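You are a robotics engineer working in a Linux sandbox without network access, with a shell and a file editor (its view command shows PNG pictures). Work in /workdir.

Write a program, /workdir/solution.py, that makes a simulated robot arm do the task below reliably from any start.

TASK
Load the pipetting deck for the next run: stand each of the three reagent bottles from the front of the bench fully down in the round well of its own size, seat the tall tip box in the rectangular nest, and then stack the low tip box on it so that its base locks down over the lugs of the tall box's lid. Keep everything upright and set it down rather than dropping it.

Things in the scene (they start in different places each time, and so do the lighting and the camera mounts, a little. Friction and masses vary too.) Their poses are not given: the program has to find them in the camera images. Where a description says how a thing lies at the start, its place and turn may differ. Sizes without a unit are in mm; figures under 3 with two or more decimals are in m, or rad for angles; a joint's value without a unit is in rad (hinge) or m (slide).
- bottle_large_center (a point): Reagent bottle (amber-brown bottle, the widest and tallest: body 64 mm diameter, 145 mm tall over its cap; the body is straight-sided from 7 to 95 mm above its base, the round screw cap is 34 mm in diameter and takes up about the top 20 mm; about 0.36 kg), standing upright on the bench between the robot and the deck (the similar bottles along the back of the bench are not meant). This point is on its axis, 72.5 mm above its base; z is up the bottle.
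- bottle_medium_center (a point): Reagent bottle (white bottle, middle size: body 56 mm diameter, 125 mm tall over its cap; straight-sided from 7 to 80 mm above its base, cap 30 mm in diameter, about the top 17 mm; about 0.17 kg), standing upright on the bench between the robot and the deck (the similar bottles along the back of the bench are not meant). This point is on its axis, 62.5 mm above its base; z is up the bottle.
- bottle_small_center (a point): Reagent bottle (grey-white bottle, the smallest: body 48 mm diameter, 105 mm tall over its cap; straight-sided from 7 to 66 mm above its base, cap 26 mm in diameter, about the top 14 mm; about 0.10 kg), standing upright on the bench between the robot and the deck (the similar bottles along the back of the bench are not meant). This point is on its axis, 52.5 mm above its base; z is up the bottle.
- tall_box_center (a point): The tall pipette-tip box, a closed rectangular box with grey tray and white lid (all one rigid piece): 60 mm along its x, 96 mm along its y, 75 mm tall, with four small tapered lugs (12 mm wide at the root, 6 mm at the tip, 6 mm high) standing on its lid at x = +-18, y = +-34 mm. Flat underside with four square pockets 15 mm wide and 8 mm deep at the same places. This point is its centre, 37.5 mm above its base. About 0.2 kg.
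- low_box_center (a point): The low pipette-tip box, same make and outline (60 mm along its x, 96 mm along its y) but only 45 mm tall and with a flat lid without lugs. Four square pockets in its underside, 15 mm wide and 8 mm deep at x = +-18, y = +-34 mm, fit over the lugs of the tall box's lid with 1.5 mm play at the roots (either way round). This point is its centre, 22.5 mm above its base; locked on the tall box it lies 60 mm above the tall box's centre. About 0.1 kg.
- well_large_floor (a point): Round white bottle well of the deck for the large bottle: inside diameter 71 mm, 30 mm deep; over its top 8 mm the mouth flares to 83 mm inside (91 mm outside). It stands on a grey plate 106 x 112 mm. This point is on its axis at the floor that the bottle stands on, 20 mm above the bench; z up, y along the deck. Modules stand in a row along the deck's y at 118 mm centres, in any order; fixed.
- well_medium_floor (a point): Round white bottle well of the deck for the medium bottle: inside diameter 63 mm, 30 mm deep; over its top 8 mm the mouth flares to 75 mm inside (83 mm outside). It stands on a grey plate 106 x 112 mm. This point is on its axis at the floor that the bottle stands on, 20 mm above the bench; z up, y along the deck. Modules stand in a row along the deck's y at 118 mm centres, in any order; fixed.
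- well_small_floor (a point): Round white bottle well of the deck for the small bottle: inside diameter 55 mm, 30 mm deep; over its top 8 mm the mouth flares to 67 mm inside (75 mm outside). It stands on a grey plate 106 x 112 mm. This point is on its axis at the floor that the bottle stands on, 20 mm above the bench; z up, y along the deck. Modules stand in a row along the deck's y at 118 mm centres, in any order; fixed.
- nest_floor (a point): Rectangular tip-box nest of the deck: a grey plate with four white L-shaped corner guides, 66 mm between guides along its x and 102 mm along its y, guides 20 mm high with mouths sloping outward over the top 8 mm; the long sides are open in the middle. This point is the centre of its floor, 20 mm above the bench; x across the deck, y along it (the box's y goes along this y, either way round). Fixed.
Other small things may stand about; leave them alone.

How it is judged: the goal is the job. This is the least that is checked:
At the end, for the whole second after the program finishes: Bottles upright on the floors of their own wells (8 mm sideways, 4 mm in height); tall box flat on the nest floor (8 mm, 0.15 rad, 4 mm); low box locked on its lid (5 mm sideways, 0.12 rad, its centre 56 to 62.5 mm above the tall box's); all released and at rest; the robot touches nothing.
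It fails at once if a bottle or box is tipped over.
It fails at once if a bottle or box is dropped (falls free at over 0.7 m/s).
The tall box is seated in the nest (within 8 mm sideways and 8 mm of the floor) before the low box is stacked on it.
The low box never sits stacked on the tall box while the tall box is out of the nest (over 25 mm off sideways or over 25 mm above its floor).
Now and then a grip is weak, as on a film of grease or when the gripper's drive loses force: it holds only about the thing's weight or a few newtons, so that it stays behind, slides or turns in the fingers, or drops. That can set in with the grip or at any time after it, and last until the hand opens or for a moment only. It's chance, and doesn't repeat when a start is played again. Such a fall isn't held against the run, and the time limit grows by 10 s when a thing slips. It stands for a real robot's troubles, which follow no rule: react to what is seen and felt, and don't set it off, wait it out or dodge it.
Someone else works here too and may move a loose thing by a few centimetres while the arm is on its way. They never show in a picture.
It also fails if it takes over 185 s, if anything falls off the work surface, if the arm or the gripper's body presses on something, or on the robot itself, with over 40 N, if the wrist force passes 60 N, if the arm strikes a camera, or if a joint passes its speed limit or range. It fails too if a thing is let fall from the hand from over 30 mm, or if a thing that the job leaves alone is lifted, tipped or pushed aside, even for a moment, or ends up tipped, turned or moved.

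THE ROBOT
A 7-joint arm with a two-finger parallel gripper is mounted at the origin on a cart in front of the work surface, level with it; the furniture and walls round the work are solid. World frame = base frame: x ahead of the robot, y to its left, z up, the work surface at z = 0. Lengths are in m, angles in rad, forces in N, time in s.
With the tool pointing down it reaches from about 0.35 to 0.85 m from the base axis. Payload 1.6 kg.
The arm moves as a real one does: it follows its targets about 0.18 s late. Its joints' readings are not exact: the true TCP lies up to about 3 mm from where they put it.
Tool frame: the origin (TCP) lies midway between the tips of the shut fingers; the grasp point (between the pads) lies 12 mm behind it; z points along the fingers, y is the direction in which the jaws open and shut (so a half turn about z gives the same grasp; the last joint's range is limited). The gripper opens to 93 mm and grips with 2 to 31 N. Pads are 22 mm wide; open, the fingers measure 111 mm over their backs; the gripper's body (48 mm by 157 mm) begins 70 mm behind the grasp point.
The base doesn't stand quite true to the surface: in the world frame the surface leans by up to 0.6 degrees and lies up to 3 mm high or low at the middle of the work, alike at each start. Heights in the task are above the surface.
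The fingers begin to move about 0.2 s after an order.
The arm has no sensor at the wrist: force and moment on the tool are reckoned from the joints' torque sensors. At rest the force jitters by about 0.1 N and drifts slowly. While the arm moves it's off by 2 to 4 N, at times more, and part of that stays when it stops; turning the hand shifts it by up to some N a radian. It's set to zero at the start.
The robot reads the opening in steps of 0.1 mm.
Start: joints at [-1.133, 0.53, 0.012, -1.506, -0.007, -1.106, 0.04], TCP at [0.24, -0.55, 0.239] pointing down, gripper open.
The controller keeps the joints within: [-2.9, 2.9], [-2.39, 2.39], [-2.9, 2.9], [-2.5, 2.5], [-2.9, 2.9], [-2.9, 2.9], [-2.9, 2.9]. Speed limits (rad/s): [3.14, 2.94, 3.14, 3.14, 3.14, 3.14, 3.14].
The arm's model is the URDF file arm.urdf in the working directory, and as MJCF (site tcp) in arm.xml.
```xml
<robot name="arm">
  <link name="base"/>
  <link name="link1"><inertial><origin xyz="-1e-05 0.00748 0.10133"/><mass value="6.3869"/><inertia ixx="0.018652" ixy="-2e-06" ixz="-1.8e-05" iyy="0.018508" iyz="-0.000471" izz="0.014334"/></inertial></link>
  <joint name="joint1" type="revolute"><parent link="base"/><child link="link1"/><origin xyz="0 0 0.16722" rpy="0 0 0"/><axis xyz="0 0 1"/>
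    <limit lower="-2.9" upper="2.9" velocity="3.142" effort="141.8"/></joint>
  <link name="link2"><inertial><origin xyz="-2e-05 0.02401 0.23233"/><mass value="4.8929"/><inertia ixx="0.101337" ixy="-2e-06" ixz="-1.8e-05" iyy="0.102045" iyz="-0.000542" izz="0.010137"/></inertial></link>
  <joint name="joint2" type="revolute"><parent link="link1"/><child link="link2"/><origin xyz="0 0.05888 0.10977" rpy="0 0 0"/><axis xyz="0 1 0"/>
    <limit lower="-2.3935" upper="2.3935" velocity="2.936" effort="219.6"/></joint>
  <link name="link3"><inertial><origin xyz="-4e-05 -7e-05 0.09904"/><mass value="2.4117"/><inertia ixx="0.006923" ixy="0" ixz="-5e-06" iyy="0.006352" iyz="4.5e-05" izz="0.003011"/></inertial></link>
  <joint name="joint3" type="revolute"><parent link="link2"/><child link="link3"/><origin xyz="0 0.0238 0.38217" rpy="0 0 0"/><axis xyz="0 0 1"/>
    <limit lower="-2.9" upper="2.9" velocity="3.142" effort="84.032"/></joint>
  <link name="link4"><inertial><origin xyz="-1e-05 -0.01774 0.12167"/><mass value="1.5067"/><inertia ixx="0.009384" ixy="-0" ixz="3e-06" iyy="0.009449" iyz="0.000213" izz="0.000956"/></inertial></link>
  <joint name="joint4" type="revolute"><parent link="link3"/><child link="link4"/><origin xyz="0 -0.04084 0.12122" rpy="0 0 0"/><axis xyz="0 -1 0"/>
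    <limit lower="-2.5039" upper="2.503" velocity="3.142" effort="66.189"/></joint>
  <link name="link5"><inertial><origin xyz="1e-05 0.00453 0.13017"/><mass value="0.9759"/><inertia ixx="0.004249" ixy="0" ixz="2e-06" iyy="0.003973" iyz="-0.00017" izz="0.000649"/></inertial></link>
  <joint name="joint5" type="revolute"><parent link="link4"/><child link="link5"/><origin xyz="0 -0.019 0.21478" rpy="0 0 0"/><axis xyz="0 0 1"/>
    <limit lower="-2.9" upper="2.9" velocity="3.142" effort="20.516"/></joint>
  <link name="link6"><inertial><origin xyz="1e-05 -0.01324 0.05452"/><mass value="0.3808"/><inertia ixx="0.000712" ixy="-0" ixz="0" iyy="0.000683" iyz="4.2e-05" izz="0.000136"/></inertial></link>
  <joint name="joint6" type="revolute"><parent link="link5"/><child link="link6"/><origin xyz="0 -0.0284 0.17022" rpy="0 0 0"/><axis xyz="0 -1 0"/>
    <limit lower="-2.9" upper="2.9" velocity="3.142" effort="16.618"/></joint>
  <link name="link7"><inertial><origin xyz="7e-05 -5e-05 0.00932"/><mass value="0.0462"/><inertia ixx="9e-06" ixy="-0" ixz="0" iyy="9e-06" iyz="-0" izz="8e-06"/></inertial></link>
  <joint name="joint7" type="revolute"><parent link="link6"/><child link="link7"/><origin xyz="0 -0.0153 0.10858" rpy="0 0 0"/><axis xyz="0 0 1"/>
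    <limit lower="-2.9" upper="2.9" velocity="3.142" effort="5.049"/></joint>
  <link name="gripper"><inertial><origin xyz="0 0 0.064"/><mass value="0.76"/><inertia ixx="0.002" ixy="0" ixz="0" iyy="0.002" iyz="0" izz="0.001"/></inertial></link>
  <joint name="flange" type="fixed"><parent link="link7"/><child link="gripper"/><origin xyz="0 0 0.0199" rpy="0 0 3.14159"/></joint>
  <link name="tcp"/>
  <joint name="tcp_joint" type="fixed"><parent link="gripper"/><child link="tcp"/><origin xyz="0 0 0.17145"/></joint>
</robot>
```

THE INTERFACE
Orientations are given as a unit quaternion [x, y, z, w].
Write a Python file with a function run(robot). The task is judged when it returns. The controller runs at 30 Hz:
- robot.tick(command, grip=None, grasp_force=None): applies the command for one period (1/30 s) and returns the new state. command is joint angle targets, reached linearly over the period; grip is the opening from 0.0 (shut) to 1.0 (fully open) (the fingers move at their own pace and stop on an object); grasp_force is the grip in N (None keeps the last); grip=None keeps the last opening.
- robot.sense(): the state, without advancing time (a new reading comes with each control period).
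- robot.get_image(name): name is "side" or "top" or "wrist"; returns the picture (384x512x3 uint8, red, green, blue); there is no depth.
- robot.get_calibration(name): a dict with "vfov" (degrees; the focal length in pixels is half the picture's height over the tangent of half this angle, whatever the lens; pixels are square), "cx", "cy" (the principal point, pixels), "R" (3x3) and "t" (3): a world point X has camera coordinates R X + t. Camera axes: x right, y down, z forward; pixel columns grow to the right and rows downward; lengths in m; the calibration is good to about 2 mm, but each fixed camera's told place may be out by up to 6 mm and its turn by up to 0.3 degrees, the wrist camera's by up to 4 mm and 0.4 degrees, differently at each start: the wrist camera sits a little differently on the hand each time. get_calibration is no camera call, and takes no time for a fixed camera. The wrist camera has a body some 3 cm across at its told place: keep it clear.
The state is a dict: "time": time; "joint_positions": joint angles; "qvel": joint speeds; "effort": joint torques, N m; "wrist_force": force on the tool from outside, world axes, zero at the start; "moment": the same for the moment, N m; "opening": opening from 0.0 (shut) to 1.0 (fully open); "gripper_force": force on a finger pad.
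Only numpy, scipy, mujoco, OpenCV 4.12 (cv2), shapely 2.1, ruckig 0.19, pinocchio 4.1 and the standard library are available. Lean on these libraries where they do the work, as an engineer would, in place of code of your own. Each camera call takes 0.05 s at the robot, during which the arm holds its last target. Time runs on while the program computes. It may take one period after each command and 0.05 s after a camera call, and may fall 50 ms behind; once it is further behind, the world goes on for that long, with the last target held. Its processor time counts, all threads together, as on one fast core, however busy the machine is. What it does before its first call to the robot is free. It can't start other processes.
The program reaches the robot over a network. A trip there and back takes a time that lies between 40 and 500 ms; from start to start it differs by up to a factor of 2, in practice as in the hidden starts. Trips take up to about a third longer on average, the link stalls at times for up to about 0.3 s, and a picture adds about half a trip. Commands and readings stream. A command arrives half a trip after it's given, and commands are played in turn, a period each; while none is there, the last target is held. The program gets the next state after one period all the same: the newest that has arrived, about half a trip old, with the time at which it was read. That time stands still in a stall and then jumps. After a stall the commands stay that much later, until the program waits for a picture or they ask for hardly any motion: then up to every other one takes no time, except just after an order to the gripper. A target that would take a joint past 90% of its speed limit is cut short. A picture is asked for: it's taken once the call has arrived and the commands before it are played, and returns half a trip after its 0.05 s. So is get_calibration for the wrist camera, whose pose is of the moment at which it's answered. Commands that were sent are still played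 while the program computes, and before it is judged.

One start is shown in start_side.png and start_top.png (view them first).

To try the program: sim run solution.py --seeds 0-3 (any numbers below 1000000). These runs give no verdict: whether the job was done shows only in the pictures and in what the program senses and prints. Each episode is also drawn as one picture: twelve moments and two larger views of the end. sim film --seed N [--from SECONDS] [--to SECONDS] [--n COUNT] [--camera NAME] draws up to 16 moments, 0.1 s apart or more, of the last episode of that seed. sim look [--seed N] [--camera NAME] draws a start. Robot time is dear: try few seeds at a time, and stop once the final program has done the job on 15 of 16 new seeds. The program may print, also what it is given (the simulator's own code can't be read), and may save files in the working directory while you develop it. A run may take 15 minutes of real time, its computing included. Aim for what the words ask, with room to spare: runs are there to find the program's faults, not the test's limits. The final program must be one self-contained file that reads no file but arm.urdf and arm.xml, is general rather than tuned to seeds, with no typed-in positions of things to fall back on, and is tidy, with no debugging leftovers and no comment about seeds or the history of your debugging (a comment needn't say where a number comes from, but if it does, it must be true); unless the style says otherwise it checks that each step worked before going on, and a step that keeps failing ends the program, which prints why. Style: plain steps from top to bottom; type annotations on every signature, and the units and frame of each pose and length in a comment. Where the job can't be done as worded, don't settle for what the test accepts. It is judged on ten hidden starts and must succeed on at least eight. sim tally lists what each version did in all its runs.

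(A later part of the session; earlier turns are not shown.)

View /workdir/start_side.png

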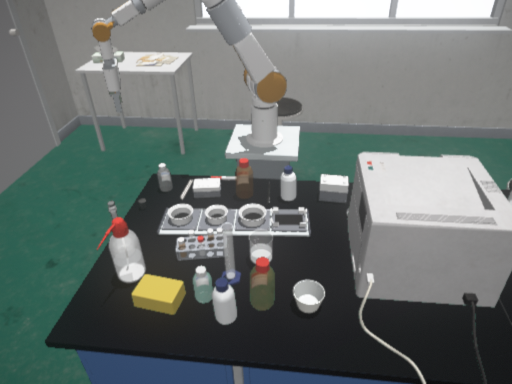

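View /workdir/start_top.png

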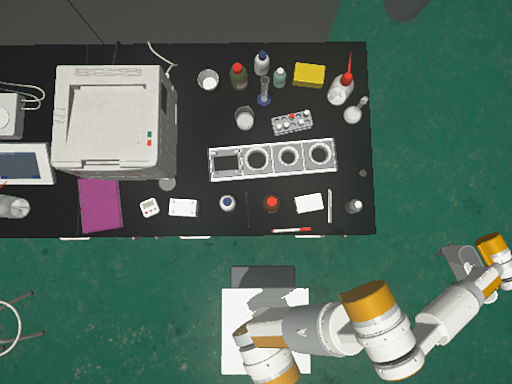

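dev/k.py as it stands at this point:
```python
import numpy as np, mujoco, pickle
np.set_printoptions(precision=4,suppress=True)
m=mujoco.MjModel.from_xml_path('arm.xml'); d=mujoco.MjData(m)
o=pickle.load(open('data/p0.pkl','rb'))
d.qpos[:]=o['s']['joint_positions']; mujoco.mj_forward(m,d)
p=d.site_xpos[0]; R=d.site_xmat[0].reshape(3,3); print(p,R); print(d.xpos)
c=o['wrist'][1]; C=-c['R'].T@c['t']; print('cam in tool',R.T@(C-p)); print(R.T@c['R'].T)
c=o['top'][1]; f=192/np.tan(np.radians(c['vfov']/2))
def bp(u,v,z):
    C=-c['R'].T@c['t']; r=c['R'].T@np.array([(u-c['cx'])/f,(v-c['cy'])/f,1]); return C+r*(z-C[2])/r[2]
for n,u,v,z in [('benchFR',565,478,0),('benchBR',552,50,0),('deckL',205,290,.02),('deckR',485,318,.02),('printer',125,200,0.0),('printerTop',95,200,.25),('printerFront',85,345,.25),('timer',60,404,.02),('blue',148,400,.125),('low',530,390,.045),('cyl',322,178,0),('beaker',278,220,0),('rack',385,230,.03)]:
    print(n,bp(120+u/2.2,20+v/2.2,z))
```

```bash
cd /workdir; cat > solution.py <<'E'
"""Load the pipetting deck: three bottles into their wells, two tip boxes into the nest.

The top camera gives the rough layout. The wrist camera, calibrated on the deck at the
start, measures each thing before it is gripped, in the hand, and after it is set down.

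Lengths are in m, angles in rad, forces in N, times in s, picture places in pixels.
A "frame" is a 4x4 matrix and a "pose" is [x, y, z, yaw, pitch, roll]; both are in the
world frame unless a comment says otherwise. Every frame has its z upward:
  hand   origin at the TCP, x towards the wrist camera, y along the jaws' travel
  thing  origin at the centre of its base, x along a box's long side
  deck   origin on the bench under the deck's middle, y along the row of modules
"""
from __future__ import annotations

import itertools
from dataclasses import dataclass, field
from typing import Any, Callable, Sequence

import cv2
import mujoco
import numpy as np
import ruckig
import shapely
from scipy.optimize import approx_fprime, linear_sum_assignment
from scipy.spatial.transform import Rotation

Array = np.ndarray
cv2.setNumThreads(1)

PERIOD = 1 / 30          # s
FULL_OPENING = 0.093     # m between the pads
GRIP_FORCE = 28.0        # N
JAW_PLAY = 0.007         # m left on each side of a thing by the opened fingers
HOVER = 0.020            # m from a thing's top up to the TCP while looking at it
MARGIN = 0.012           # m to keep above obstacles on the way
YAW_RANGE = 2.6          # rad the hand may turn either way from facing away from the base
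ATTEMPTS = 5             # tries at one thing before giving up

DECK_SIZE = (0.130, 0.480)   # m along the deck's x and y
MODULE_PITCH = 0.118         # m along the deck's y
FLOOR_HEIGHT = 0.020         # m above the bench: floors of the wells and the nest
RIM_HEIGHT = 0.050           # m above the bench: rims of the wells
BULKY_HEIGHT = 0.30          # m above the bench, assumed for big equipment


class Failure(Exception):
    """A step keeps failing, so the program ends."""


class Retry(Exception):
    """A step went wrong; the hand is empty and the thing can be tried again."""


# ---------------------------------------------------------------- geometry

def frame(x: float = 0, y: float = 0, z: float = 0,
          yaw: float = 0, pitch: float = 0, roll: float = 0) -> Array:
    """The frame of a pose (m, rad)."""
    result = np.eye(4)
    result[:3, :3] = Rotation.from_euler("ZYX", [yaw, pitch, roll]).as_matrix()
    result[:3, 3] = x, y, z
    return result


def pose_of(matrix: Array, near_yaw: float = 0.0) -> Array:
    """The pose of a frame, with its yaw within half a turn of near_yaw (rad)."""
    yaw, pitch, roll = Rotation.from_matrix(matrix[:3, :3]).as_euler("ZYX")
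    return np.r_[matrix[:3, 3], near_yaw + wrap(yaw - near_yaw), pitch, roll]


def wrap(angle: float, period: float = 2 * np.pi) -> float:
    """The equivalent angle (rad) nearest to zero."""
    return (angle + period / 2) % period - period / 2


def inverse(matrix: Array) -> Array:
    return np.linalg.inv(matrix)


def apply(matrix: Array, points: Array) -> Array:
    """Points (m) given in a frame, expressed in that frame's parent."""
    return points @ matrix[:3, :3].T + matrix[:3, 3]


def tilt_of(matrix: Array) -> float:
    """The angle (rad) between a frame's z and its parent's."""
    return float(np.arccos(np.clip(matrix[2, 2], -1, 1)))


def at_height(pose: Array, z: float) -> Array:
    """The same pose at another height (m)."""
    return np.r_[pose[:2], z, pose[3:]]


def grid(*axes: Sequence[float] | Array) -> Array:
    """Every combination of the axes' values, one to a row."""
    return np.stack(np.meshgrid(*axes), -1).reshape(-1, len(axes))


def span(half: float, step: float) -> Array:
    """Values from -half to half through zero."""
    return step * np.arange(-round(half / step), round(half / step) + 1)


def ring(radius: float, z: float, count: int = 48) -> Array:
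    """Points (m) of a level circle round the z axis."""
    angles = np.linspace(0, 2 * np.pi, count, endpoint=False)
    return np.c_[radius * np.cos(angles), radius * np.sin(angles), np.full(count, z)]


def oblong(half_x: float, half_y: float, z: float) -> Array:
    """Corners (m) of a level rectangle round the z axis."""
    return np.array([[half_x, half_y, z], [-half_x, half_y, z],
                     [-half_x, -half_y, z], [half_x, -half_y, z]])


# ---------------------------------------------------------------- the things

@dataclass(eq=False)
class Part:
    """A convex piece whose outline shows in a picture."""
    points: Array    # m, in its owner's frame
    contrast: int    # 1 brighter than its surroundings, -1 darker, 0 either


@dataclass(eq=False)
class Thing:
    name: str
    colour: str              # of its cap or lid
    is_box: bool
    width: float             # m between the pads when gripped
    height: float            # m
    grip_height: float       # m from its base up to the TCP when gripped
    parts: list[Part]        # cap or lid first, then the body
    solids: list[Array]      # top outlines (m, own frame) of the prisms that enclose it
    module: list[Part]       # its well or nest, in a frame on the bench under the module
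    frame: Array = field(default_factory=lambda: np.eye(4))   # where it was last seen
    seat: Array = field(default_factory=lambda: np.eye(4))    # where it belongs


def make_bottle(name: str, colour: str, diameter: float, height: float, shoulder: float,
                cap_diameter: float, cap_height: float, grip_height: float) -> Thing:
    """A bottle and its well; sizes in m, heights from the bottle's base."""
    radius, cap = diameter / 2, cap_diameter / 2
    parts = [Part(np.r_[ring(cap, height - 0.001), ring(cap, height - cap_height)], 0),
             Part(np.r_[ring(radius - 0.004, 0.001), ring(radius, 0.007), ring(radius, shoulder)], 0)]
    solids = [ring(radius, height - cap_height - 0.010, 16), ring(cap, height, 16)]
    well = Part(np.r_[ring(radius + 0.0128, RIM_HEIGHT), ring(radius + 0.0075, FLOOR_HEIGHT)], 1)
    return Thing(name, colour, False, diameter, height, grip_height, parts, solids, [well])


def make_box(name: str, height: float, lugs: float, grip_height: float) -> Thing:
    """A tip box and the dark mat of the nest; sizes in m, heights from the box's base."""
    lid = oblong(0.0475, 0.0295, height - 0.001)
    parts = [Part(lid, 1), Part(np.r_[lid, oblong(0.048, 0.030, 0)], 0)]
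    mat = Part(oblong(0.028, 0.046, FLOOR_HEIGHT), -1)
    return Thing(name, "white", True, 0.060, height, grip_height, parts,
                 [oblong(0.048, 0.030, height + lugs)], [mat])


# ---------------------------------------------------------------- vision

class View:
    """A picture and the camera that took it."""

    def __init__(self, picture: Array, lens: dict[str, Any], camera: Array, rows: int) -> None:
        self.picture = cv2.GaussianBlur(picture.astype(np.float32), (0, 0), 0.8)
        self.focal = picture.shape[0] / 2 / np.tan(np.radians(lens["vfov"]) / 2)
        self.centre = np.array([lens["cx"], lens["cy"]])
        self.camera = camera                              # frame: x right, y down, z forward
        self.limit = np.array([picture.shape[1], rows])   # pixels that show the scene

    def pixels(self, points: Array) -> Array:
        """Where world points (m) show."""
        local = apply(inverse(self.camera), points)
        return self.centre + self.focal * local[..., :2] / local[..., 2:]

    def shows(self, pixels: Array) -> Array:
        return ((pixels > 2) & (pixels < self.limit - 3)).all(-1)

    def ground(self, pixels: Array, z: float) -> Array:
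        """The world x, y (m) of what the pixels show at height z (m)."""
        rays = np.c_[(pixels - self.centre) / self.focal, np.ones(len(pixels))] @ self.camera[:3, :3].T
        return self.camera[:2, 3] + rays[:, :2] * (z - self.camera[2, 3]) / rays[:, 2:]

    def colours(self, pixels: Array) -> Array:
        """Red, green and blue at a two-dimensional array of pixel places."""
        return cv2.remap(self.picture, pixels.astype(np.float32), None, cv2.INTER_LINEAR,
                         borderMode=cv2.BORDER_REPLICATE)


def camera_frame(lens: dict[str, Any]) -> Array:
    """The camera's frame as its calibration tells it."""
    world_to_camera = np.eye(4)
    world_to_camera[:3, :3], world_to_camera[:3, 3] = lens["R"], lens["t"]
    return inverse(world_to_camera)


def has_colour(rgb: Array, colour: str) -> Array:
    red, green, blue = np.moveaxis(rgb, -1, 0)
    if colour == "red":
        return (red > 1.5 * green) & (green - blue < 0.35 * (red - blue))
    if colour == "blue":
        return (blue > 1.2 * red) & (blue > 1.15 * green)
    return (rgb.min(-1) > 70) & (rgb.min(-1) > 0.7 * rgb.max(-1))


def outline(view: View, where: Array, parts: list[Part]) -> tuple[Array, Array, Array]:
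    """Visible outline points (m, own frame) of parts standing at a frame, with their outward
    normals in the picture and their contrast. Earlier parts hide later ones."""
    rows, in_front = [], []
    for part in parts:
        pixels = view.pixels(apply(where, part.points))
        corners = cv2.convexHull(pixels.astype(np.float32), returnPoints=False)[:, 0]
        loop = np.r_[corners, corners[0]]
        sides = np.diff(pixels[loop], axis=0)
        lengths = np.linalg.norm(sides, axis=1)
        normals = sides[:, ::-1] * [1, -1] / lengths[:, None]
        along = np.r_[0, np.cumsum(lengths)]
        count = int(np.clip(along[-1] / 4, 16, 120))
        marks = (np.arange(count) + 0.5) * along[-1] / count
        points = np.stack([np.interp(marks, along, axis) for axis in part.points[loop].T], 1)
        shown = view.pixels(apply(where, points))
        visible = view.shows(shown)
        for front_normals, front_offsets in in_front:
            visible &= (shown @ front_normals.T - front_offsets).max(1) > 2
        in_front.append((normals, (pixels[corners] * normals).sum(1)))
        side = np.searchsorted(along, marks) - 1
        rows.append(np.c_[points, normals[side], np.full(count, part.contrast)][visible])
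    table = np.vstack(rows)
    return table[:, :3], table[:, 3:5], table[:, 5]


def edge_strength(step: Array, contrast: Array) -> Array:
    """How strongly inside-minus-outside colour steps show an edge of the given contrast."""
    most = np.maximum(np.maximum(step[..., 0], step[..., 1]), step[..., 2])
    least = np.minimum(np.minimum(step[..., 0], step[..., 1]), step[..., 2])
    return np.where(contrast > 0, most, np.where(contrast < 0, -least, np.maximum(most, -least)))


def score_shifts(view: View, where: Array, parts: list[Part], shifts: Array, slack: float) -> Array:
    """How well (0 to 1) the outline lies on edges, to within slack pixels, for each world
    shift (m) of the frame."""
    points, normals, contrast = outline(view, where, parts)
    if len(points) < 12 or len(shifts) == 0:
        return np.zeros(len(shifts))
    pixels = view.pixels(apply(where, points) + shifts[:, None])
    step = view.colours(pixels - slack * normals) - view.colours(pixels + slack * normals)
    return (np.tanh(edge_strength(step, contrast).clip(0) / 35) * view.shows(pixels)).mean(1)


def search(view: View, thing: Thing, parts: list[Part], starts: list[Array], shifts: Array,
           slack: float, count: int) -> list[Array]:
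    """The best distinct frames for a thing among the start frames moved by world shifts (m)."""
    found = []
    for start in starts:
        tops = apply(start, np.array([0, 0, thing.height])) + shifts
        pixels = view.pixels(tops)
        likely = shifts[has_colour(view.colours(pixels[None])[0], thing.colour) | ~view.shows(pixels)]
        scores = score_shifts(view, start, parts, likely, slack)
        found += [(scores[i], start, likely[i]) for i in np.argsort(-scores)[:10 * count]]
    best: list[Array] = []
    for _, start, shift in sorted(found, key=lambda entry: -entry[0]):
        if all(np.linalg.norm(start[:3, 3] + shift - other[:3, 3]) > 0.012 for other in best):
            best.append(frame(*shift) @ start)
        if len(best) == count:
            break
    return best


def match_edges(view: View, where: Array, parts: list[Part],
                reach: float) -> tuple[Array, Array, Array, int]:
    """Seek an edge within reach (pixels) across each outline point. Gives the points that found
    one, their normals, the edges' places along the normals, and the number of points tried."""
    points, normals, contrast = outline(view, where, parts)
    if len(points) == 0:
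        return points, normals, np.zeros(0), 0
    pixels = view.pixels(apply(where, points))
    offsets = span(reach + 1, 0.5)
    across = pixels[:, None] + offsets[:, None] * normals[:, None]
    tangents = normals[:, None, ::-1] * [1, -1]
    profile = sum(view.colours(across + side * tangents) for side in (-1.2, 0, 1.2)) / 3
    strength = edge_strength(profile[:, :-2] - profile[:, 2:], contrast[:, None])
    before, here, after = strength[:, :-2], strength[:, 1:-1], strength[:, 2:]
    offsets = offsets[2:-2]
    peaks = (here >= before) & (here > after) & (here > 4)
    merit = peaks * np.sqrt(np.abs(here)) * np.exp(-0.5 * (offsets / reach) ** 2)
    hit = np.flatnonzero(peaks.any(1))
    best = hit, merit[hit].argmax(1)
    between = 0.25 * (before - after)[best] / (before - 2 * here + after)[best]
    places = (pixels * normals).sum(1)[hit] + offsets[best[1]] + between
    return points[hit], normals[hit], places, len(points)


@dataclass
class Fit:
    frame: Array      # of the fitted shape
    remount: Array    # correction to the cameras' frames, in the camera frame
    support: float    # share of the outline that lies on an edge


def fit(views: list[View], start: Array, parts: list[Part], doubt: Sequence[float],
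        reaches: Sequence[float], camera_doubt: Sequence[float] = (0,) * 6) -> Fit:
    """Fit an outline to the edges in the views by robust least squares. The doubts are how far
    each pose entry (m, rad) of the shape and of the camera may be out, in their own frames."""
    doubts = np.r_[doubt, camera_doubt]
    free = doubts > 0

    def frames(x: Array) -> tuple[Array, Array]:
        change = np.zeros(12)
        change[free] = x * doubts[free]
        return start @ frame(*change[:6]), frame(*change[6:])

    def as_seen(x: Array) -> list[Array]:
        where, remount = frames(x)
        return [view.camera @ inverse(view.camera @ remount) @ where for view in views]

    def misses(x: Array) -> Array:
        return np.concatenate([(view.pixels(apply(where, points)) * normals).sum(1) - places
                               for view, where, (points, normals, places, _)
                               in zip(views, as_seen(x), matches)])

    x = np.zeros(free.sum())
    for reach in reaches:
        matches = [match_edges(view, where, parts, reach) for view, where in zip(views, as_seen(x))]
        if sum(len(match[0]) for match in matches) < 10:
            return Fit(start, np.eye(4), 0.0)
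        slopes = approx_fprime(x, misses, 1e-4)
        base = misses(x) - slopes @ x
        for _ in range(6):
            weighted = slopes.T / (1 + ((base + slopes @ x) / (reach / 4)) ** 2)
            x = np.linalg.solve(weighted @ slopes + np.eye(len(x)), -weighted @ base)
    return Fit(*frames(x), float((np.abs(misses(x)) < 1).sum() / sum(match[3] for match in matches)))


def world_rectangles(view: View, mask: Array, z: float) -> list[Array]:
    """Corners (world x, y in m) of the rectangle round each patch of a mask, at height z (m)."""
    contours = cv2.findContours(mask, cv2.RETR_EXTERNAL, cv2.CHAIN_APPROX_SIMPLE)[0]
    return [cv2.boxPoints(cv2.minAreaRect(view.ground(contour[:, 0], z).astype(np.float32)))
            for contour in contours]


def square(view: View, side: float) -> Array:
    """A square kernel that covers side (m) on the bench in the top view."""
    return np.ones((int(side * view.focal / view.camera[2, 3]) | 1,) * 2, np.uint8)


def spot_deck(top: View) -> Array:
    """The deck's frame, roughly: the light patch of its size in the top view."""
    lighter = cv2.morphologyEx(top.picture.min(2), cv2.MORPH_TOPHAT, square(top, 0.18)) > 30
    mask = lighter.astype(np.uint8)
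    cv2.drawContours(mask, cv2.findContours(mask, cv2.RETR_EXTERNAL, cv2.CHAIN_APPROX_SIMPLE)[0],
                     -1, 1, cv2.FILLED)
    disc = cv2.getStructuringElement(cv2.MORPH_ELLIPSE, square(top, 0.10).shape)
    for corners in world_rectangles(top, cv2.morphologyEx(mask, cv2.MORPH_OPEN, disc), FLOOR_HEIGHT):
        short, long = sorted([corners[1] - corners[0], corners[2] - corners[1]], key=np.linalg.norm)
        size = np.linalg.norm([short, long], axis=1)
        centre = corners.mean(0)
        if np.allclose(size, DECK_SIZE, atol=0.04) and 0.35 < centre[0] < 0.85:
            return frame(*centre, 0, wrap(np.arctan2(short[1], short[0]), np.pi))
    raise Failure("the deck does not show in the top view")


def spot_bulky(top: View) -> list[Array]:
    """Top outlines (m) of the big light-coloured equipment on the bench."""
    mask = (top.picture.min(2) > 75) & has_colour(top.picture, "white")
    mask = cv2.morphologyEx(mask.astype(np.uint8), cv2.MORPH_CLOSE, square(top, 0.018))
    mask = cv2.morphologyEx(mask, cv2.MORPH_OPEN, square(top, 0.24))
    return [np.c_[corners, np.full(4, BULKY_HEIGHT)] for corners in world_rectangles(top, mask, 0)
            if corners[:, 0].min() > 0.3]


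def spot_thing(top: View, thing: Thing, deck: Array, others: list[Thing]) -> Array:
    """A thing's frame, roughly, from the top view: on the bench in front of the deck."""
    places = apply(deck, grid(np.arange(-0.36, -0.08, 0.003), span(0.48, 0.003), [0]))
    for other in others:
        places = places[np.linalg.norm(places[:, :2] - other.frame[:2, 3], axis=1) > 0.045]
    middle = places.mean(0)
    yaws = np.arange(0, np.pi, 0.13) if thing.is_box else [0]
    face = thing.parts[0]
    face = Part(face.points[face.points[:, 2] > thing.height - 0.005], face.contrast or thing.colour == "white")
    guesses = search(top, thing, [face], [frame(*middle, yaw) for yaw in yaws], places - middle, 1.2, 4)
    fits = [fit([top], guess, thing.parts, [0.004, 0.004, 0, 0.1 * thing.is_box, 0, 0], (2, 2))
            for guess in guesses]
    for result in fits:
        if result.support > 0.6:
            return result.frame
    raise Failure(f"the {thing.name} does not show in the top view")


# ---------------------------------------------------------------- the arm

class Arm:
    """Straight-line motion of the hand, the gripper, and the cameras."""
    FLIP = np.diag([1.0, -1.0, -1.0, 1.0])   # the hand frame in the tool frame
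    JOINTS = [0, 1, 3, 4, 5, 6]              # the third joint stays as it starts

    def __init__(self, robot: Any) -> None:
        self.model = mujoco.MjModel.from_xml_path("arm.xml")
        self.data = mujoco.MjData(self.model)
        self.robot = robot
        self.lens = robot.get_calibration("wrist")
        self.state = robot.sense()
        self.joints = np.array(self.state["joint_positions"])   # rad, as last commanded
        self.pose = pose_of(self.hand())                        # of the hand, as last commanded
        self.mount = inverse(self.hand()) @ camera_frame(self.lens)   # camera in the hand frame
        self.gap = FULL_OPENING                                 # m between the pads, as commanded

    def hand_at(self, joints: Array) -> Array:
        """The hand's frame for joint angles (rad)."""
        self.data.qpos[:] = joints
        mujoco.mj_kinematics(self.model, self.data)
        tool = np.eye(4)
        tool[:3, :3], tool[:3, 3] = self.data.site_xmat[0].reshape(3, 3), self.data.site_xpos[0]
        return tool @ self.FLIP

    def hand(self) -> Array:
        """The hand's frame by the joints' readings."""
        return self.hand_at(self.state["joint_positions"])

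    def opening(self) -> float:
        """The measured distance (m) between the pads."""
        return self.state["opening"] * FULL_OPENING

    def force(self) -> Array:
        """The force (N, world axes) on the hand, with a drifting offset."""
        return np.array(self.state["wrist_force"])

    def step(self, pose: Array) -> None:
        """Command a hand pose for one period."""
        goal, joints, jacobian = frame(*pose), self.joints.copy(), np.zeros((6, 7))
        for _ in range(10):
            now = self.hand_at(joints)
            error = np.r_[goal[:3, 3] - now[:3, 3],
                          Rotation.from_matrix(goal[:3, :3] @ now[:3, :3].T).as_rotvec()]
            if np.abs(error).max() < 1e-5:
                break
            mujoco.mj_comPos(self.model, self.data)
            mujoco.mj_jacSite(self.model, self.data, jacobian[:3], jacobian[3:], 0)
            joints[self.JOINTS] += np.linalg.solve(jacobian[:, self.JOINTS], error)
        if np.abs(error).max() > 1e-3 or (np.abs(joints) > self.model.jnt_range[:, 1] - 0.02).any():
            raise Failure(f"the hand cannot reach {np.round(pose, 3)}")
        self.pose, self.joints = pose, joints
        self.state = self.robot.tick(joints, grip=self.gap / FULL_OPENING, grasp_force=GRIP_FORCE)

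    def wait(self, done: Callable[[], bool], limit: float) -> bool:
        """Hold still until done, for at most limit (s)."""
        for _ in range(round(limit / PERIOD)):
            self.step(self.pose)
            if done():
                return True
        return False

    def settle(self) -> None:
        """Wait until the arm has caught up with its commands and stands still."""
        self.wait(lambda: np.abs(self.state["qvel"]).max() < 0.012
                  and np.abs(self.state["joint_positions"] - self.joints).max() < 0.004, 1.5)

    def move(self, waypoints: list[Array], speed: float = 0.45, push: float = 1.2,
             stop: Callable[[], bool] = lambda: False) -> bool:
        """Move through hand poses on straight lines with rounded corners, at speed (m/s) and
        acceleration push (m/s^2). Gives False if stop cut the move short."""
        legs, start, begins, end = [], self.pose, 0.0, 0.0
        for before, after in itertools.pairwise([start] + waypoints):
            if np.abs(after - before).max() < 1e-5:
                continue
            order, leg = ruckig.InputParameter(6), ruckig.Trajectory(6)
            order.target_position = list(after - before)
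            order.max_velocity = [speed] * 3 + [1.5, 0.6, 0.6]
            order.max_acceleration = [push] * 3 + [4.0, 2.0, 2.0]
            order.max_jerk = [6 * push] * 3 + [24.0, 12.0, 12.0]
            order.synchronization = ruckig.Synchronization.Phase
            ruckig.Ruckig(6).calculate(order, leg)
            legs.append((begins, leg))
            end = max(end, begins + leg.duration)
            begins = max(begins, end - 0.25)
        for time in np.arange(PERIOD, end + PERIOD, PERIOD):
            self.step(start + sum(np.array(leg.at_time(np.clip(time - began, 0, leg.duration))[0])
                                  for began, leg in legs))
            if stop():
                return False
        return True

    def lower(self, z: float, speed: float, limit: float) -> bool:
        """Go straight down to height z (m) at speed (m/s). If the hand is pushed up by more than
        limit (N) on the way, stay where that happened and give False."""
        self.settle()
        rest = self.force()[2]

        def touched() -> bool:
            return self.force()[2] - rest > limit

        if self.move([at_height(self.pose, z)], speed, 0.6, touched) and not self.wait(touched, 0.45):
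            return True
        self.move([at_height(self.pose, self.hand()[2, 3] + 0.0005)], push=3.0)
        return False

    def open(self, gap: float) -> None:
        """Open the fingers to gap (m) and wait for them."""
        self.gap = gap
        if not self.wait(lambda: self.opening() > gap - 0.002, 3.0):
            raise Failure("the gripper does not open")

    def close(self) -> None:
        """Shut the fingers and wait until they have stopped."""
        self.gap, wide = 0.0, self.opening()
        self.wait(lambda: self.opening() < wide - 0.002, 1.2)
        self.await_fingers()

    def await_fingers(self) -> None:
        """Wait until the opening has stayed the same for a quarter of a second."""
        for _ in range(12):
            before, since = self.opening(), self.state["time"]
            self.wait(lambda: self.state["time"] > since + 0.25, 1.0)
            if abs(self.opening() - before) < 0.0004:
                return

    def look(self) -> View:
        """A wrist picture taken at rest; the gripper's body fills its lowest rows."""
        self.settle()
        picture = self.robot.get_image("wrist")
        self.state = self.robot.sense()
        return View(picture, self.lens, self.hand() @ self.mount, 350)

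    def look_from_top(self) -> View:
        lens, picture = self.robot.get_calibration("top"), self.robot.get_image("top")
        return View(picture, lens, camera_frame(lens), len(picture))


# ---------------------------------------------------------------- keeping clear

@dataclass
class Cell:
    """What is known about the bench."""
    things: list[Thing]
    deck: Array            # frame
    bulky: list[Array]     # top outlines (m) of big equipment
    park: Array            # hand pose that leaves the top view free
    top_error: Array = field(default_factory=lambda: np.zeros(3))   # m, wrist minus top view

    def bench_height(self, place: Array) -> float:
        """The bench's height (m) at a world x, y (m), from the plane that the deck lies in."""
        normal, origin = self.deck[:3, 2], self.deck[:3, 3]
        return float(origin[2] - normal[:2] @ (place[:2] - origin[:2]) / normal[2])

    def deck_solid(self) -> Array:
        """The top outline (m) of the prism that encloses the deck."""
        return apply(self.deck, oblong(DECK_SIZE[0] / 2, DECK_SIZE[1] / 2, RIM_HEIGHT))

    def obstacles(self, but: Thing | None) -> list[Array]:
        """Top outlines (m) of everything tall, but for one thing."""
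        return self.bulky + [self.deck_solid()] + [
            apply(thing.frame, solid) for thing in self.things if thing is not but for solid in thing.solids]


def hand_solids(gap: float) -> list[Array]:
    """Undersides (m, hand frame) of the fingers opened to gap (m), the body and the camera."""
    return [oblong(0.013, gap / 2 + 0.010, 0), oblong(0.026, 0.080, 0.075),
            oblong(0.040, 0.025, 0.132) + [0.062, 0.010, 0]]


def clearance(poses: Array, solids: list[Array], obstacles: list[Array]) -> float:
    """The least room (m) between undersides carried through hand poses and obstacles.
    Room to the side counts for less than room above, as places are less sure than heights."""
    footprints = np.array([shapely.Polygon(obstacle[:, :2]) for obstacle in obstacles])
    tops = np.array([obstacle[:, 2].max() for obstacle in obstacles])
    turns = Rotation.from_euler("ZYX", poses[:, 3:]).as_matrix()
    room = np.inf
    for solid in solids:
        corners = solid @ turns.transpose(0, 2, 1) + poses[:, None, :3]
        beside = shapely.distance(shapely.polygons(corners[..., :2])[:, None], footprints)
        above = corners[..., 2].min(1)[:, None] - tops
        room = min(room, np.maximum(0.6 * beside, above).min())
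    return float(room)


def best_hand_pose(arm: Arm, cell: Cell, thing: Thing, where: Array, held: Array) -> Array:
    """The hand pose that has a thing at the frame where, given its frame held in the hand. Of the
    turns that the thing's symmetry allows, take one with room that is near the present one."""
    obstacles, solids = cell.obstacles(thing), hand_solids(thing.width + 2 * JAW_PLAY)
    if np.linalg.norm(where[:2, 3] - thing.seat[:2, 3]) < 0.02:
        solids = solids[1:]   # at a seat the fingers always have room
    bearing = np.arctan2(where[1, 3], where[0, 3])
    if thing.is_box:
        turns = np.array([0, np.pi])
    else:
        turns = arm.pose[3] - pose_of(where @ inverse(held))[3] + np.arange(0, 2 * np.pi, np.pi / 12)
    poses = [pose_of(where @ frame(yaw=turn) @ inverse(held), bearing) for turn in turns]
    return max((pose for pose in poses if abs(pose[3] - bearing) < YAW_RANGE),
               key=lambda pose: min(clearance(pose[None], solids, obstacles), 0.022)
               - 0.001 * abs(pose[3] - arm.pose[3]))


def route(arm: Arm, cell: Cell, goal: Array, thing: Thing | None = None,
          held: Array | None = None) -> list[Array]:
    """Hand poses that lead to a goal pose: up, across by way of one point, and down. A thing in
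    the hand (at the frame held) is carried low, and over the deck as little as may be."""
    start, obstacles = arm.pose, cell.obstacles(thing)
    solids = hand_solids(FULL_OPENING if thing is None else thing.width)
    vias = [(start[:2] + goal[:2]) / 2]
    if thing is not None:
        solids.append(apply(held, thing.solids[0] * [1, 1, 0]))
        ends = apply(inverse(cell.deck), np.array([start[:3], goal[:3]]))
        front = min(ends[0, 0], -0.20)
        vias += list(apply(cell.deck, grid(np.linspace(front, -0.09, 5),
                                           np.linspace(*ends[:, 1], 5), [0]))[:, :2])
    deck = shapely.Polygon(cell.deck_solid()[:, :2]).buffer(0.03)
    options = []
    for via, rise in itertools.product(vias, (0, 0.02, 0.04, 0.06, 0.09, 0.12, 0.17, 0.23)):
        line = shapely.LineString([start[:2], via, goal[:2]])
        share = np.linalg.norm(via - start[:2]) / max(line.length, 1e-6)
        middle = np.r_[via, (start + share * (goal - start))[2:]]
        path = [at_height(pose, max(start[2], goal[2]) + rise) for pose in (start, middle, goal)]
        options.append((line.length + 2 * line.intersection(deck).length + 5 * rise, path))
    for _, path in sorted(options, key=lambda option: option[0]):
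        wanted = min(MARGIN, 0.9 * clearance(np.array([path[0], path[2]]), solids, obstacles))
        poses = np.r_[np.linspace(path[0], path[1], 12), np.linspace(path[1], path[2], 12)]
        if clearance(poses, solids, obstacles) >= wanted > 0:
            straight = np.allclose(path[1][:2], vias[0])
            return (path[::2] if straight else path) + [goal]
    raise Failure("there is no free way for the hand")


def travel(arm: Arm, cell: Cell, goal: Array) -> None:
    """Take the empty hand to a pose."""
    rest = arm.force()
    if not arm.move(route(arm, cell, goal), stop=lambda: np.linalg.norm(arm.force() - rest) > 28):
        raise Failure("the hand ran into something")


# ---------------------------------------------------------------- the steps

def survey_deck(arm: Arm, cell: Cell) -> None:
    """Measure the deck, the order of its modules and the wrist camera's true mount, from one
    high view and two low ones half a turn apart. Sets the seats of the things."""
    rough, owners = cell.deck, cell.things[:4]
    travel(arm, cell, pose_of(rough @ frame(-0.03, 0.01, 0.25)))
    views = [arm.look()]
    for turn in (-np.pi / 2, np.pi / 2):
        arm.move([pose_of(rough @ frame(0, 0, 0.125, turn), arm.pose[3] / 2)]
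                 if turn > 0 else [pose_of(rough @ frame(0, 0, 0.19, turn)), pose_of(rough @ frame(0, 0, 0.125, turn))])
        views.append(arm.look())

    slots = [frame(y=MODULE_PITCH * (slot - 1.5)) for slot in range(4)]
    shifts = grid(span(0.026, 0.002), span(0.026, 0.002), [0])
    scores = np.array([[score_shifts(views[0], rough @ slot, thing.module, shifts, 1.5)
                        for slot in slots] for thing in owners])
    order = linear_sum_assignment(scores.max(2), maximize=True)[1]
    moves = np.array([shifts[scores[owner, slot].argmax()] for owner, slot in enumerate(order)])
    across = moves @ rough[:3, 0]
    turn = -np.polyfit([slots[slot][1, 3] for slot in order], across, 1)[0]
    parts = [Part(apply(slots[slot], part.points), part.contrast)
             for thing, slot in zip(owners, order) for part in thing.module]
    first = fit(views[:1], frame(*moves.mean(0)) @ rough @ frame(yaw=turn), parts,
                [0.005, 0.005, 0.003, 0.02, 0, 0], (4, 3, 2))
    result = fit(views, first.frame, parts, [0.01, 0.01, 0.004, 0.03, 0.004, 0.006],
                 (14, 14, 10, 6, 3, 2, 2), [0.003, 0.003, 0.003, 0.02, 0.004, 0.004])
    print("deck", order, scores.max(2).round(2), first.support, result.support, pose_of(result.frame), pose_of(result.remount))
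    if result.support < 0.6:
        raise Failure("the deck's modules do not fit the wrist pictures")

    arm.mount = arm.mount @ result.remount
    cell.deck, cell.parts = result.frame, parts
    for thing, slot in zip(owners, order):
        seat = pose_of(cell.deck @ slots[slot] @ frame(z=FLOOR_HEIGHT, yaw=np.pi / 2))
        thing.seat = frame(*seat[:4])


def sight(view: View, thing: Thing, guess: Array, radius: float) -> Fit:
    """Find a standing thing in a wrist view within radius (m) of a guessed frame."""
    yaws = span(0.1 + 9 * radius, 0.06) if thing.is_box else [0]
    starts = [guess @ frame(yaw=yaw) for yaw in yaws]
    shifts = grid(span(radius, 0.0025), span(radius, 0.0025), [0])
    doubt = [0.004, 0.004, 0.003, 0.05 * thing.is_box, 0.004, 0.004]
    fits = [fit([view], start, thing.parts, doubt, (5, 3, 2, 2))
            for start in search(view, thing, thing.parts, starts, shifts, 2.5, 2) or [guess]]
    return max(fits, key=lambda result: result.support)


def upright(matrix: Array) -> Array:
    """The same frame without its tilt."""
    return frame(*pose_of(matrix)[:4])


def approach(arm: Arm, cell: Cell, thing: Thing) -> Array:
    """Hover over a thing until a picture shows it under the hand. Gives the hand pose to grip it."""
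    nominal = frame(z=-thing.grip_height)
    for _ in range(ATTEMPTS):
        grasp = best_hand_pose(arm, cell, thing, thing.frame, nominal)
        travel(arm, cell, at_height(grasp, thing.frame[2, 3] + thing.height + HOVER))
        view = arm.look()
        seen = sight(view, thing, thing.frame, 0.055)
        if thing is cell.things[3] and seen.support < 0.85:
            low = cell.things[4]
            rival = sight(view, low, thing.frame, 0.055)
            print("rival", seen.support, rival.support)
            if rival.support > max(seen.support, 0.6):
                thing.frame, low.frame = low.frame, upright(rival.frame)
                continue
        moved = pose_of(inverse(thing.frame) @ seen.frame)
        print(f"{arm.state['time']:.1f} seen", thing.name, round(seen.support, 2), moved)
        if seen.support < 0.5:
            raise Retry("it is not where it was")
        thing.frame = upright(seen.frame)
        if np.linalg.norm(moved[:2]) < 0.012 and abs(moved[3]) < 0.15:
            return best_hand_pose(arm, cell, thing, thing.frame, nominal)
    raise Retry("it does not stay in place")


def sight_held(arm: Arm, thing: Thing, held: Array) -> Fit:
    """Measure a thing's frame in the hand, given the frame it had there before."""
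    view, hand = arm.look(), arm.hand()
    doubt = [0.002, 0.001, 0.003, 0.015 * thing.is_box, 0.015, 0.005]
    best = fit([view], hand @ held, thing.parts, doubt, (4, 3, 2, 2))
    print(f"{arm.state['time']:.1f} held", round(best.support, 2), pose_of(inverse(hand) @ best.frame), arm.opening(), arm.state["gripper_force"])
    pads = frame(z=0.012)
    starts = [hand @ pads @ frame(pitch=pitch) @ inverse(pads) @ held for pitch in span(0.6, 0.05)]
    shifts = grid(span(0.008, 0.002), [0], np.arange(-0.06, 0.007, 0.002)) @ hand[:3, :3].T
    for start in search(view, thing, thing.parts, starts, shifts, 2.5, 2):
        other = fit([view], start, thing.parts, doubt, (4, 3, 2, 2))
        if other.support > best.support + 0.1:
            best = other
            print("   other", round(best.support, 2), pose_of(inverse(hand) @ best.frame))
    return Fit(inverse(hand) @ best.frame, best.remount, best.support)


def let_go(arm: Arm, thing: Thing) -> None:
    """Open the fingers and rise clear of the thing, which stands at its frame."""
    arm.open(thing.width + 2 * JAW_PLAY)
    clear = max(arm.pose[2], thing.frame[2, 3] + thing.height + HOVER)
    arm.move([at_height(arm.pose, clear)], 0.25)
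    arm.gap = FULL_OPENING
    arm.move([np.r_[arm.pose[:4], 0, 0]])


def pick(arm: Arm, cell: Cell, thing: Thing) -> Array:
    """Grip a thing and lift it. Gives its frame in the hand."""
    grasp = approach(arm, cell, thing)
    arm.gap = thing.width + 2 * JAW_PLAY
    arm.move([at_height(grasp, arm.pose[2])])
    if not arm.lower(grasp[2], 0.09, 7.0):
        arm.move([at_height(arm.pose, thing.frame[2, 3] + thing.height + HOVER)])
        arm.gap = FULL_OPENING
        raise Retry("the fingers met something on the way down")
    arm.close()
    if abs(arm.opening() - thing.width) > 0.004:
        let_go(arm, thing)
        raise Retry("the fingers did not close on it")
    gripped = sight_held(arm, thing, inverse(arm.hand()) @ thing.frame).frame
    stood = upright(arm.hand() @ gripped)
    width = arm.opening()
    lift = max(0.02, cell.bench_height(grasp) + RIM_HEIGHT + 0.016 - thing.frame[2, 3])
    arm.move([at_height(arm.pose, grasp[2] + lift)], 0.15, 0.6, lambda: abs(arm.opening() - width) > 0.002)
    return check_grip(arm, thing, gripped, stood)


def check_grip(arm: Arm, thing: Thing, gripped: Array, stood: Array) -> Array:
    arm.settle()
    if arm.opening() < 0.01:
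        let_go(arm, thing)
        raise Retry("it slid out of the fingers")
    held = sight_held(arm, thing, gripped)
    change = inverse(gripped) @ held.frame
    if np.linalg.norm(change[:3, 3]) > 0.004 or tilt_of(change) > 0.06:
        set_down(arm, thing, pose_of(stood @ inverse(held.frame), arm.pose[3]), held.frame)
        raise Retry("it slipped in the fingers")
    return held.frame


def set_down(arm: Arm, thing: Thing, goal: Array, held: Array) -> None:
    """Lower the hand to a pose until the thing is felt to stand, and let go."""
    arm.move([at_height(goal, max(arm.pose[2], goal[2]))])
    free = arm.pose[2] < goal[2] + 0.008 or arm.lower(goal[2] + 0.007, 0.05, 7.0)
    if free:
        free = arm.lower(goal[2] - 0.004, 0.010, 5.0)
    arm.settle()
    print(f"{arm.state['time']:.1f} down free", free, arm.hand()[2, 3] - goal[2], arm.force())
    thing.frame = upright(arm.hand() @ held)
    let_go(arm, thing)


def place(arm: Arm, cell: Cell, thing: Thing, held: Array) -> None:
    """Carry the thing to its seat and set it down there."""
    goal = best_hand_pose(arm, cell, thing, thing.seat, held)
    above = at_height(goal, goal[2] + max(0.020, cell.bench_height(goal) + RIM_HEIGHT + 0.016 - thing.seat[2, 3]))
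    width = arm.opening()
    arm.move(route(arm, cell, above, thing, held), 0.30, 0.8, lambda: abs(arm.opening() - width) > 0.002)
    arm.settle()
    if arm.opening() < 0.01:
        thing.frame = upright(arm.hand() @ held)
        thing.frame[2, 3] = cell.bench_height(arm.pose)
        arm.look()
        arm.look_from_top()
        raise Failure("dropped")
    held = sight_held(arm, thing, held).frame
    set_down(arm, thing, best_hand_pose(arm, cell, thing, thing.seat, held), held)


def is_seated(arm: Arm, thing: Thing) -> bool:
    """Look whether the thing under the hand stands in its seat."""
    seen = sight(arm.look(), thing, thing.frame, 0.008)
    error = pose_of(inverse(thing.seat) @ seen.frame)
    print(f"{arm.state['time']:.1f} seated?", round(seen.support, 2), error)
    thing.frame = upright(seen.frame)
    return seen.support > 0.4 and np.linalg.norm(error[:2]) < 0.005 and abs(error[2]) < 0.006


def load(arm: Arm, cell: Cell, thing: Thing) -> None:
    """Bring one thing to its seat, trying again when a step goes wrong."""
    for _ in range(ATTEMPTS):
        try:
            held = pick(arm, cell, thing)
            place(arm, cell, thing, held)
            if not is_seated(arm, thing):
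                raise Retry("it is not down in its seat")
            return
        except Retry as reason:
            print(f"{thing.name}: {reason}")
    raise Failure(f"the {thing.name} could not be loaded in {ATTEMPTS} tries")


def load_deck(arm: Arm) -> None:
    bottles = [make_bottle("large bottle", "red", 0.064, 0.145, 0.095, 0.034, 0.020, 0.071),
               make_bottle("medium bottle", "blue", 0.056, 0.125, 0.080, 0.030, 0.017, 0.054),
               make_bottle("small bottle", "white", 0.048, 0.105, 0.066, 0.026, 0.014, 0.042)]
    tall, low = make_box("tall box", 0.075, 0.006, 0.042), make_box("low box", 0.045, 0, 0.019)

    top = arm.look_from_top()
    cell = Cell(bottles + [tall, low], spot_deck(top), spot_bulky(top), arm.pose)
    for index, thing in enumerate(cell.things):
        thing.frame = spot_thing(top, thing, cell.deck, cell.things[:index])

    survey_deck(arm, cell)
    in_top = fit([top], cell.deck, cell.parts, [0.01, 0.01, 0, 0.01, 0, 0], (4, 4, 3, 2, 2))
    cell.top_error = cell.deck[:3, 3] - in_top.frame[:3, 3]
    print("top error", cell.top_error, in_top.support, arm.state["time"])
    for thing in cell.things:
        thing.frame[:3, 3] += cell.top_error
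        thing.frame[2, 3] = cell.bench_height(thing.frame[:2, 3])

    for thing in bottles + [tall]:
        load(arm, cell, thing)
    low.seat = frame(*tall.frame[:2, 3], tall.seat[2, 3] + tall.height, pose_of(tall.frame)[3])
    load(arm, cell, low)


def run(robot: Any) -> None:
    np.set_printoptions(precision=4, suppress=True, linewidth=150)
    try:
        load_deck(Arm(robot))
        print("The deck is loaded.")
    except Failure as reason:
        print(f"Stopped: {reason}.")
E
cat > dev/mk.sh <<'E'
#!/bin/bash
# build dev/rec.py = solution + recorder
cd /workdir
cat solution.py dev/rec_tail.py > dev/rec.py
E
cat > dev/rec_tail.py <<'E'

_run = run
class _Rec:
    def __init__(s, r): s.r=r; s.ticks=[]; s.images=[]; s.cal={}
    def tick(s,q,grip=None,grasp_force=None):
        st=s.r.tick(q,grip=grip,grasp_force=grasp_force); s.ticks.append((np.array(q),grip,st)); return st
    def sense(s): return s.r.sense()
    def get_calibration(s,n):
        c=s.r.get_calibration(n); s.cal[n]=c; return c
    def get_image(s,n):
        im=s.r.get_image(n); s.images.append((n,im,s.r.sense())); return im
_LOG=[]
def _wrap(name):
    f=globals()[name]
    def g(*a,**k):
        r=f(*a,**k); _LOG.append((name,len(_R.images)-1,[x.name for x in a if isinstance(x,Thing)][0],r.frame,r.support,_ARM[0].mount.copy(),_ARM[0].hand())); return r
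    globals()[name]=g
_wrap('sight'); _wrap('sight_held')
_ARM=[]
_init=Arm.__init__
def _i(s,r): _ARM.append(s); _init(s,r)
Arm.__init__=_i
def run(robot):
    global _R
    import pickle,time,traceback
    np.set_printoptions(precision=4, suppress=True, linewidth=150)
    _R=_Rec(robot); name=f'data/r_{int(time.time()*1000)}.pkl'; print(name)
    try: _run(_R)
    finally: pickle.dump(dict(ticks=_R.ticks,images=_R.images,cal=_R.cal,log=_LOG),open(name,'wb'))
E
chmod +x dev/mk.sh
cat > dev/toptest.py <<'E'
import sys,pickle,time,glob; sys.path.insert(0,'.')
from solution import *
cal=pickle.load(open('data/p0.pkl','rb'))['top'][1]
tiles=[]
for f in sorted(glob.glob('looks/top_*.png'))[int(sys.argv[1]):int(sys.argv[1])+24]:
    im=cv2.imread(f); top=View(im[...,::-1],cal,camera_frame(cal),384); t=time.time()
    T=[make_bottle("L", "red", 0.064, 0.145, 0.095, 0.034, 0.020, 0.071),make_bottle("M", "blue", 0.056, 0.125, 0.080, 0.030, 0.017, 0.054),make_bottle("S", "white", 0.048, 0.105, 0.066, 0.026, 0.014, 0.042),make_box("T", 0.075, 0.006, 0.042), make_box("B", 0.045, 0, 0.019)]
    z=1.7; big=cv2.resize(im,None,fx=z,fy=z,interpolation=cv2.INTER_CUBIC)
    def poly(p,c): cv2.polylines(big,[((top.pixels(p)+.5)*z).astype(np.int32)],True,c,1)
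    try:
        d=spot_deck(top); poly(apply(d,oblong(.065,.24,.02)),(0,255,0))
        for b in spot_bulky(top): poly(b*[1,1,0],(0,0,255))
        for i,th in enumerate(T):
            th.frame=spot_thing(top,th,d,T[:i]); p=apply(th.frame,th.solids[-1]); poly(p,(0,255,255)); cv2.putText(big,th.name,tuple(((top.pixels(p).mean(0))*z+[12,-12]).astype(int)),0,.5,(255,0,255),2)
    except Failure as e: print(f,e)
    tiles.append(big[160:425,187:680])
print(time.time()-t)
cv2.imwrite('m.png',np.vstack([np.hstack(tiles[i:i+4]) for i in range(0,24,4)]))
E
OMP_NUM_THREADS=1 python dev/toptest.py 0
```

View /workdir/m.png

```text
looks/top_106.png the B does not show in the top view
looks/top_114.png the L does not show in the top view
looks/top_123.png the B does not show in the top view
0.7606468200683594
```

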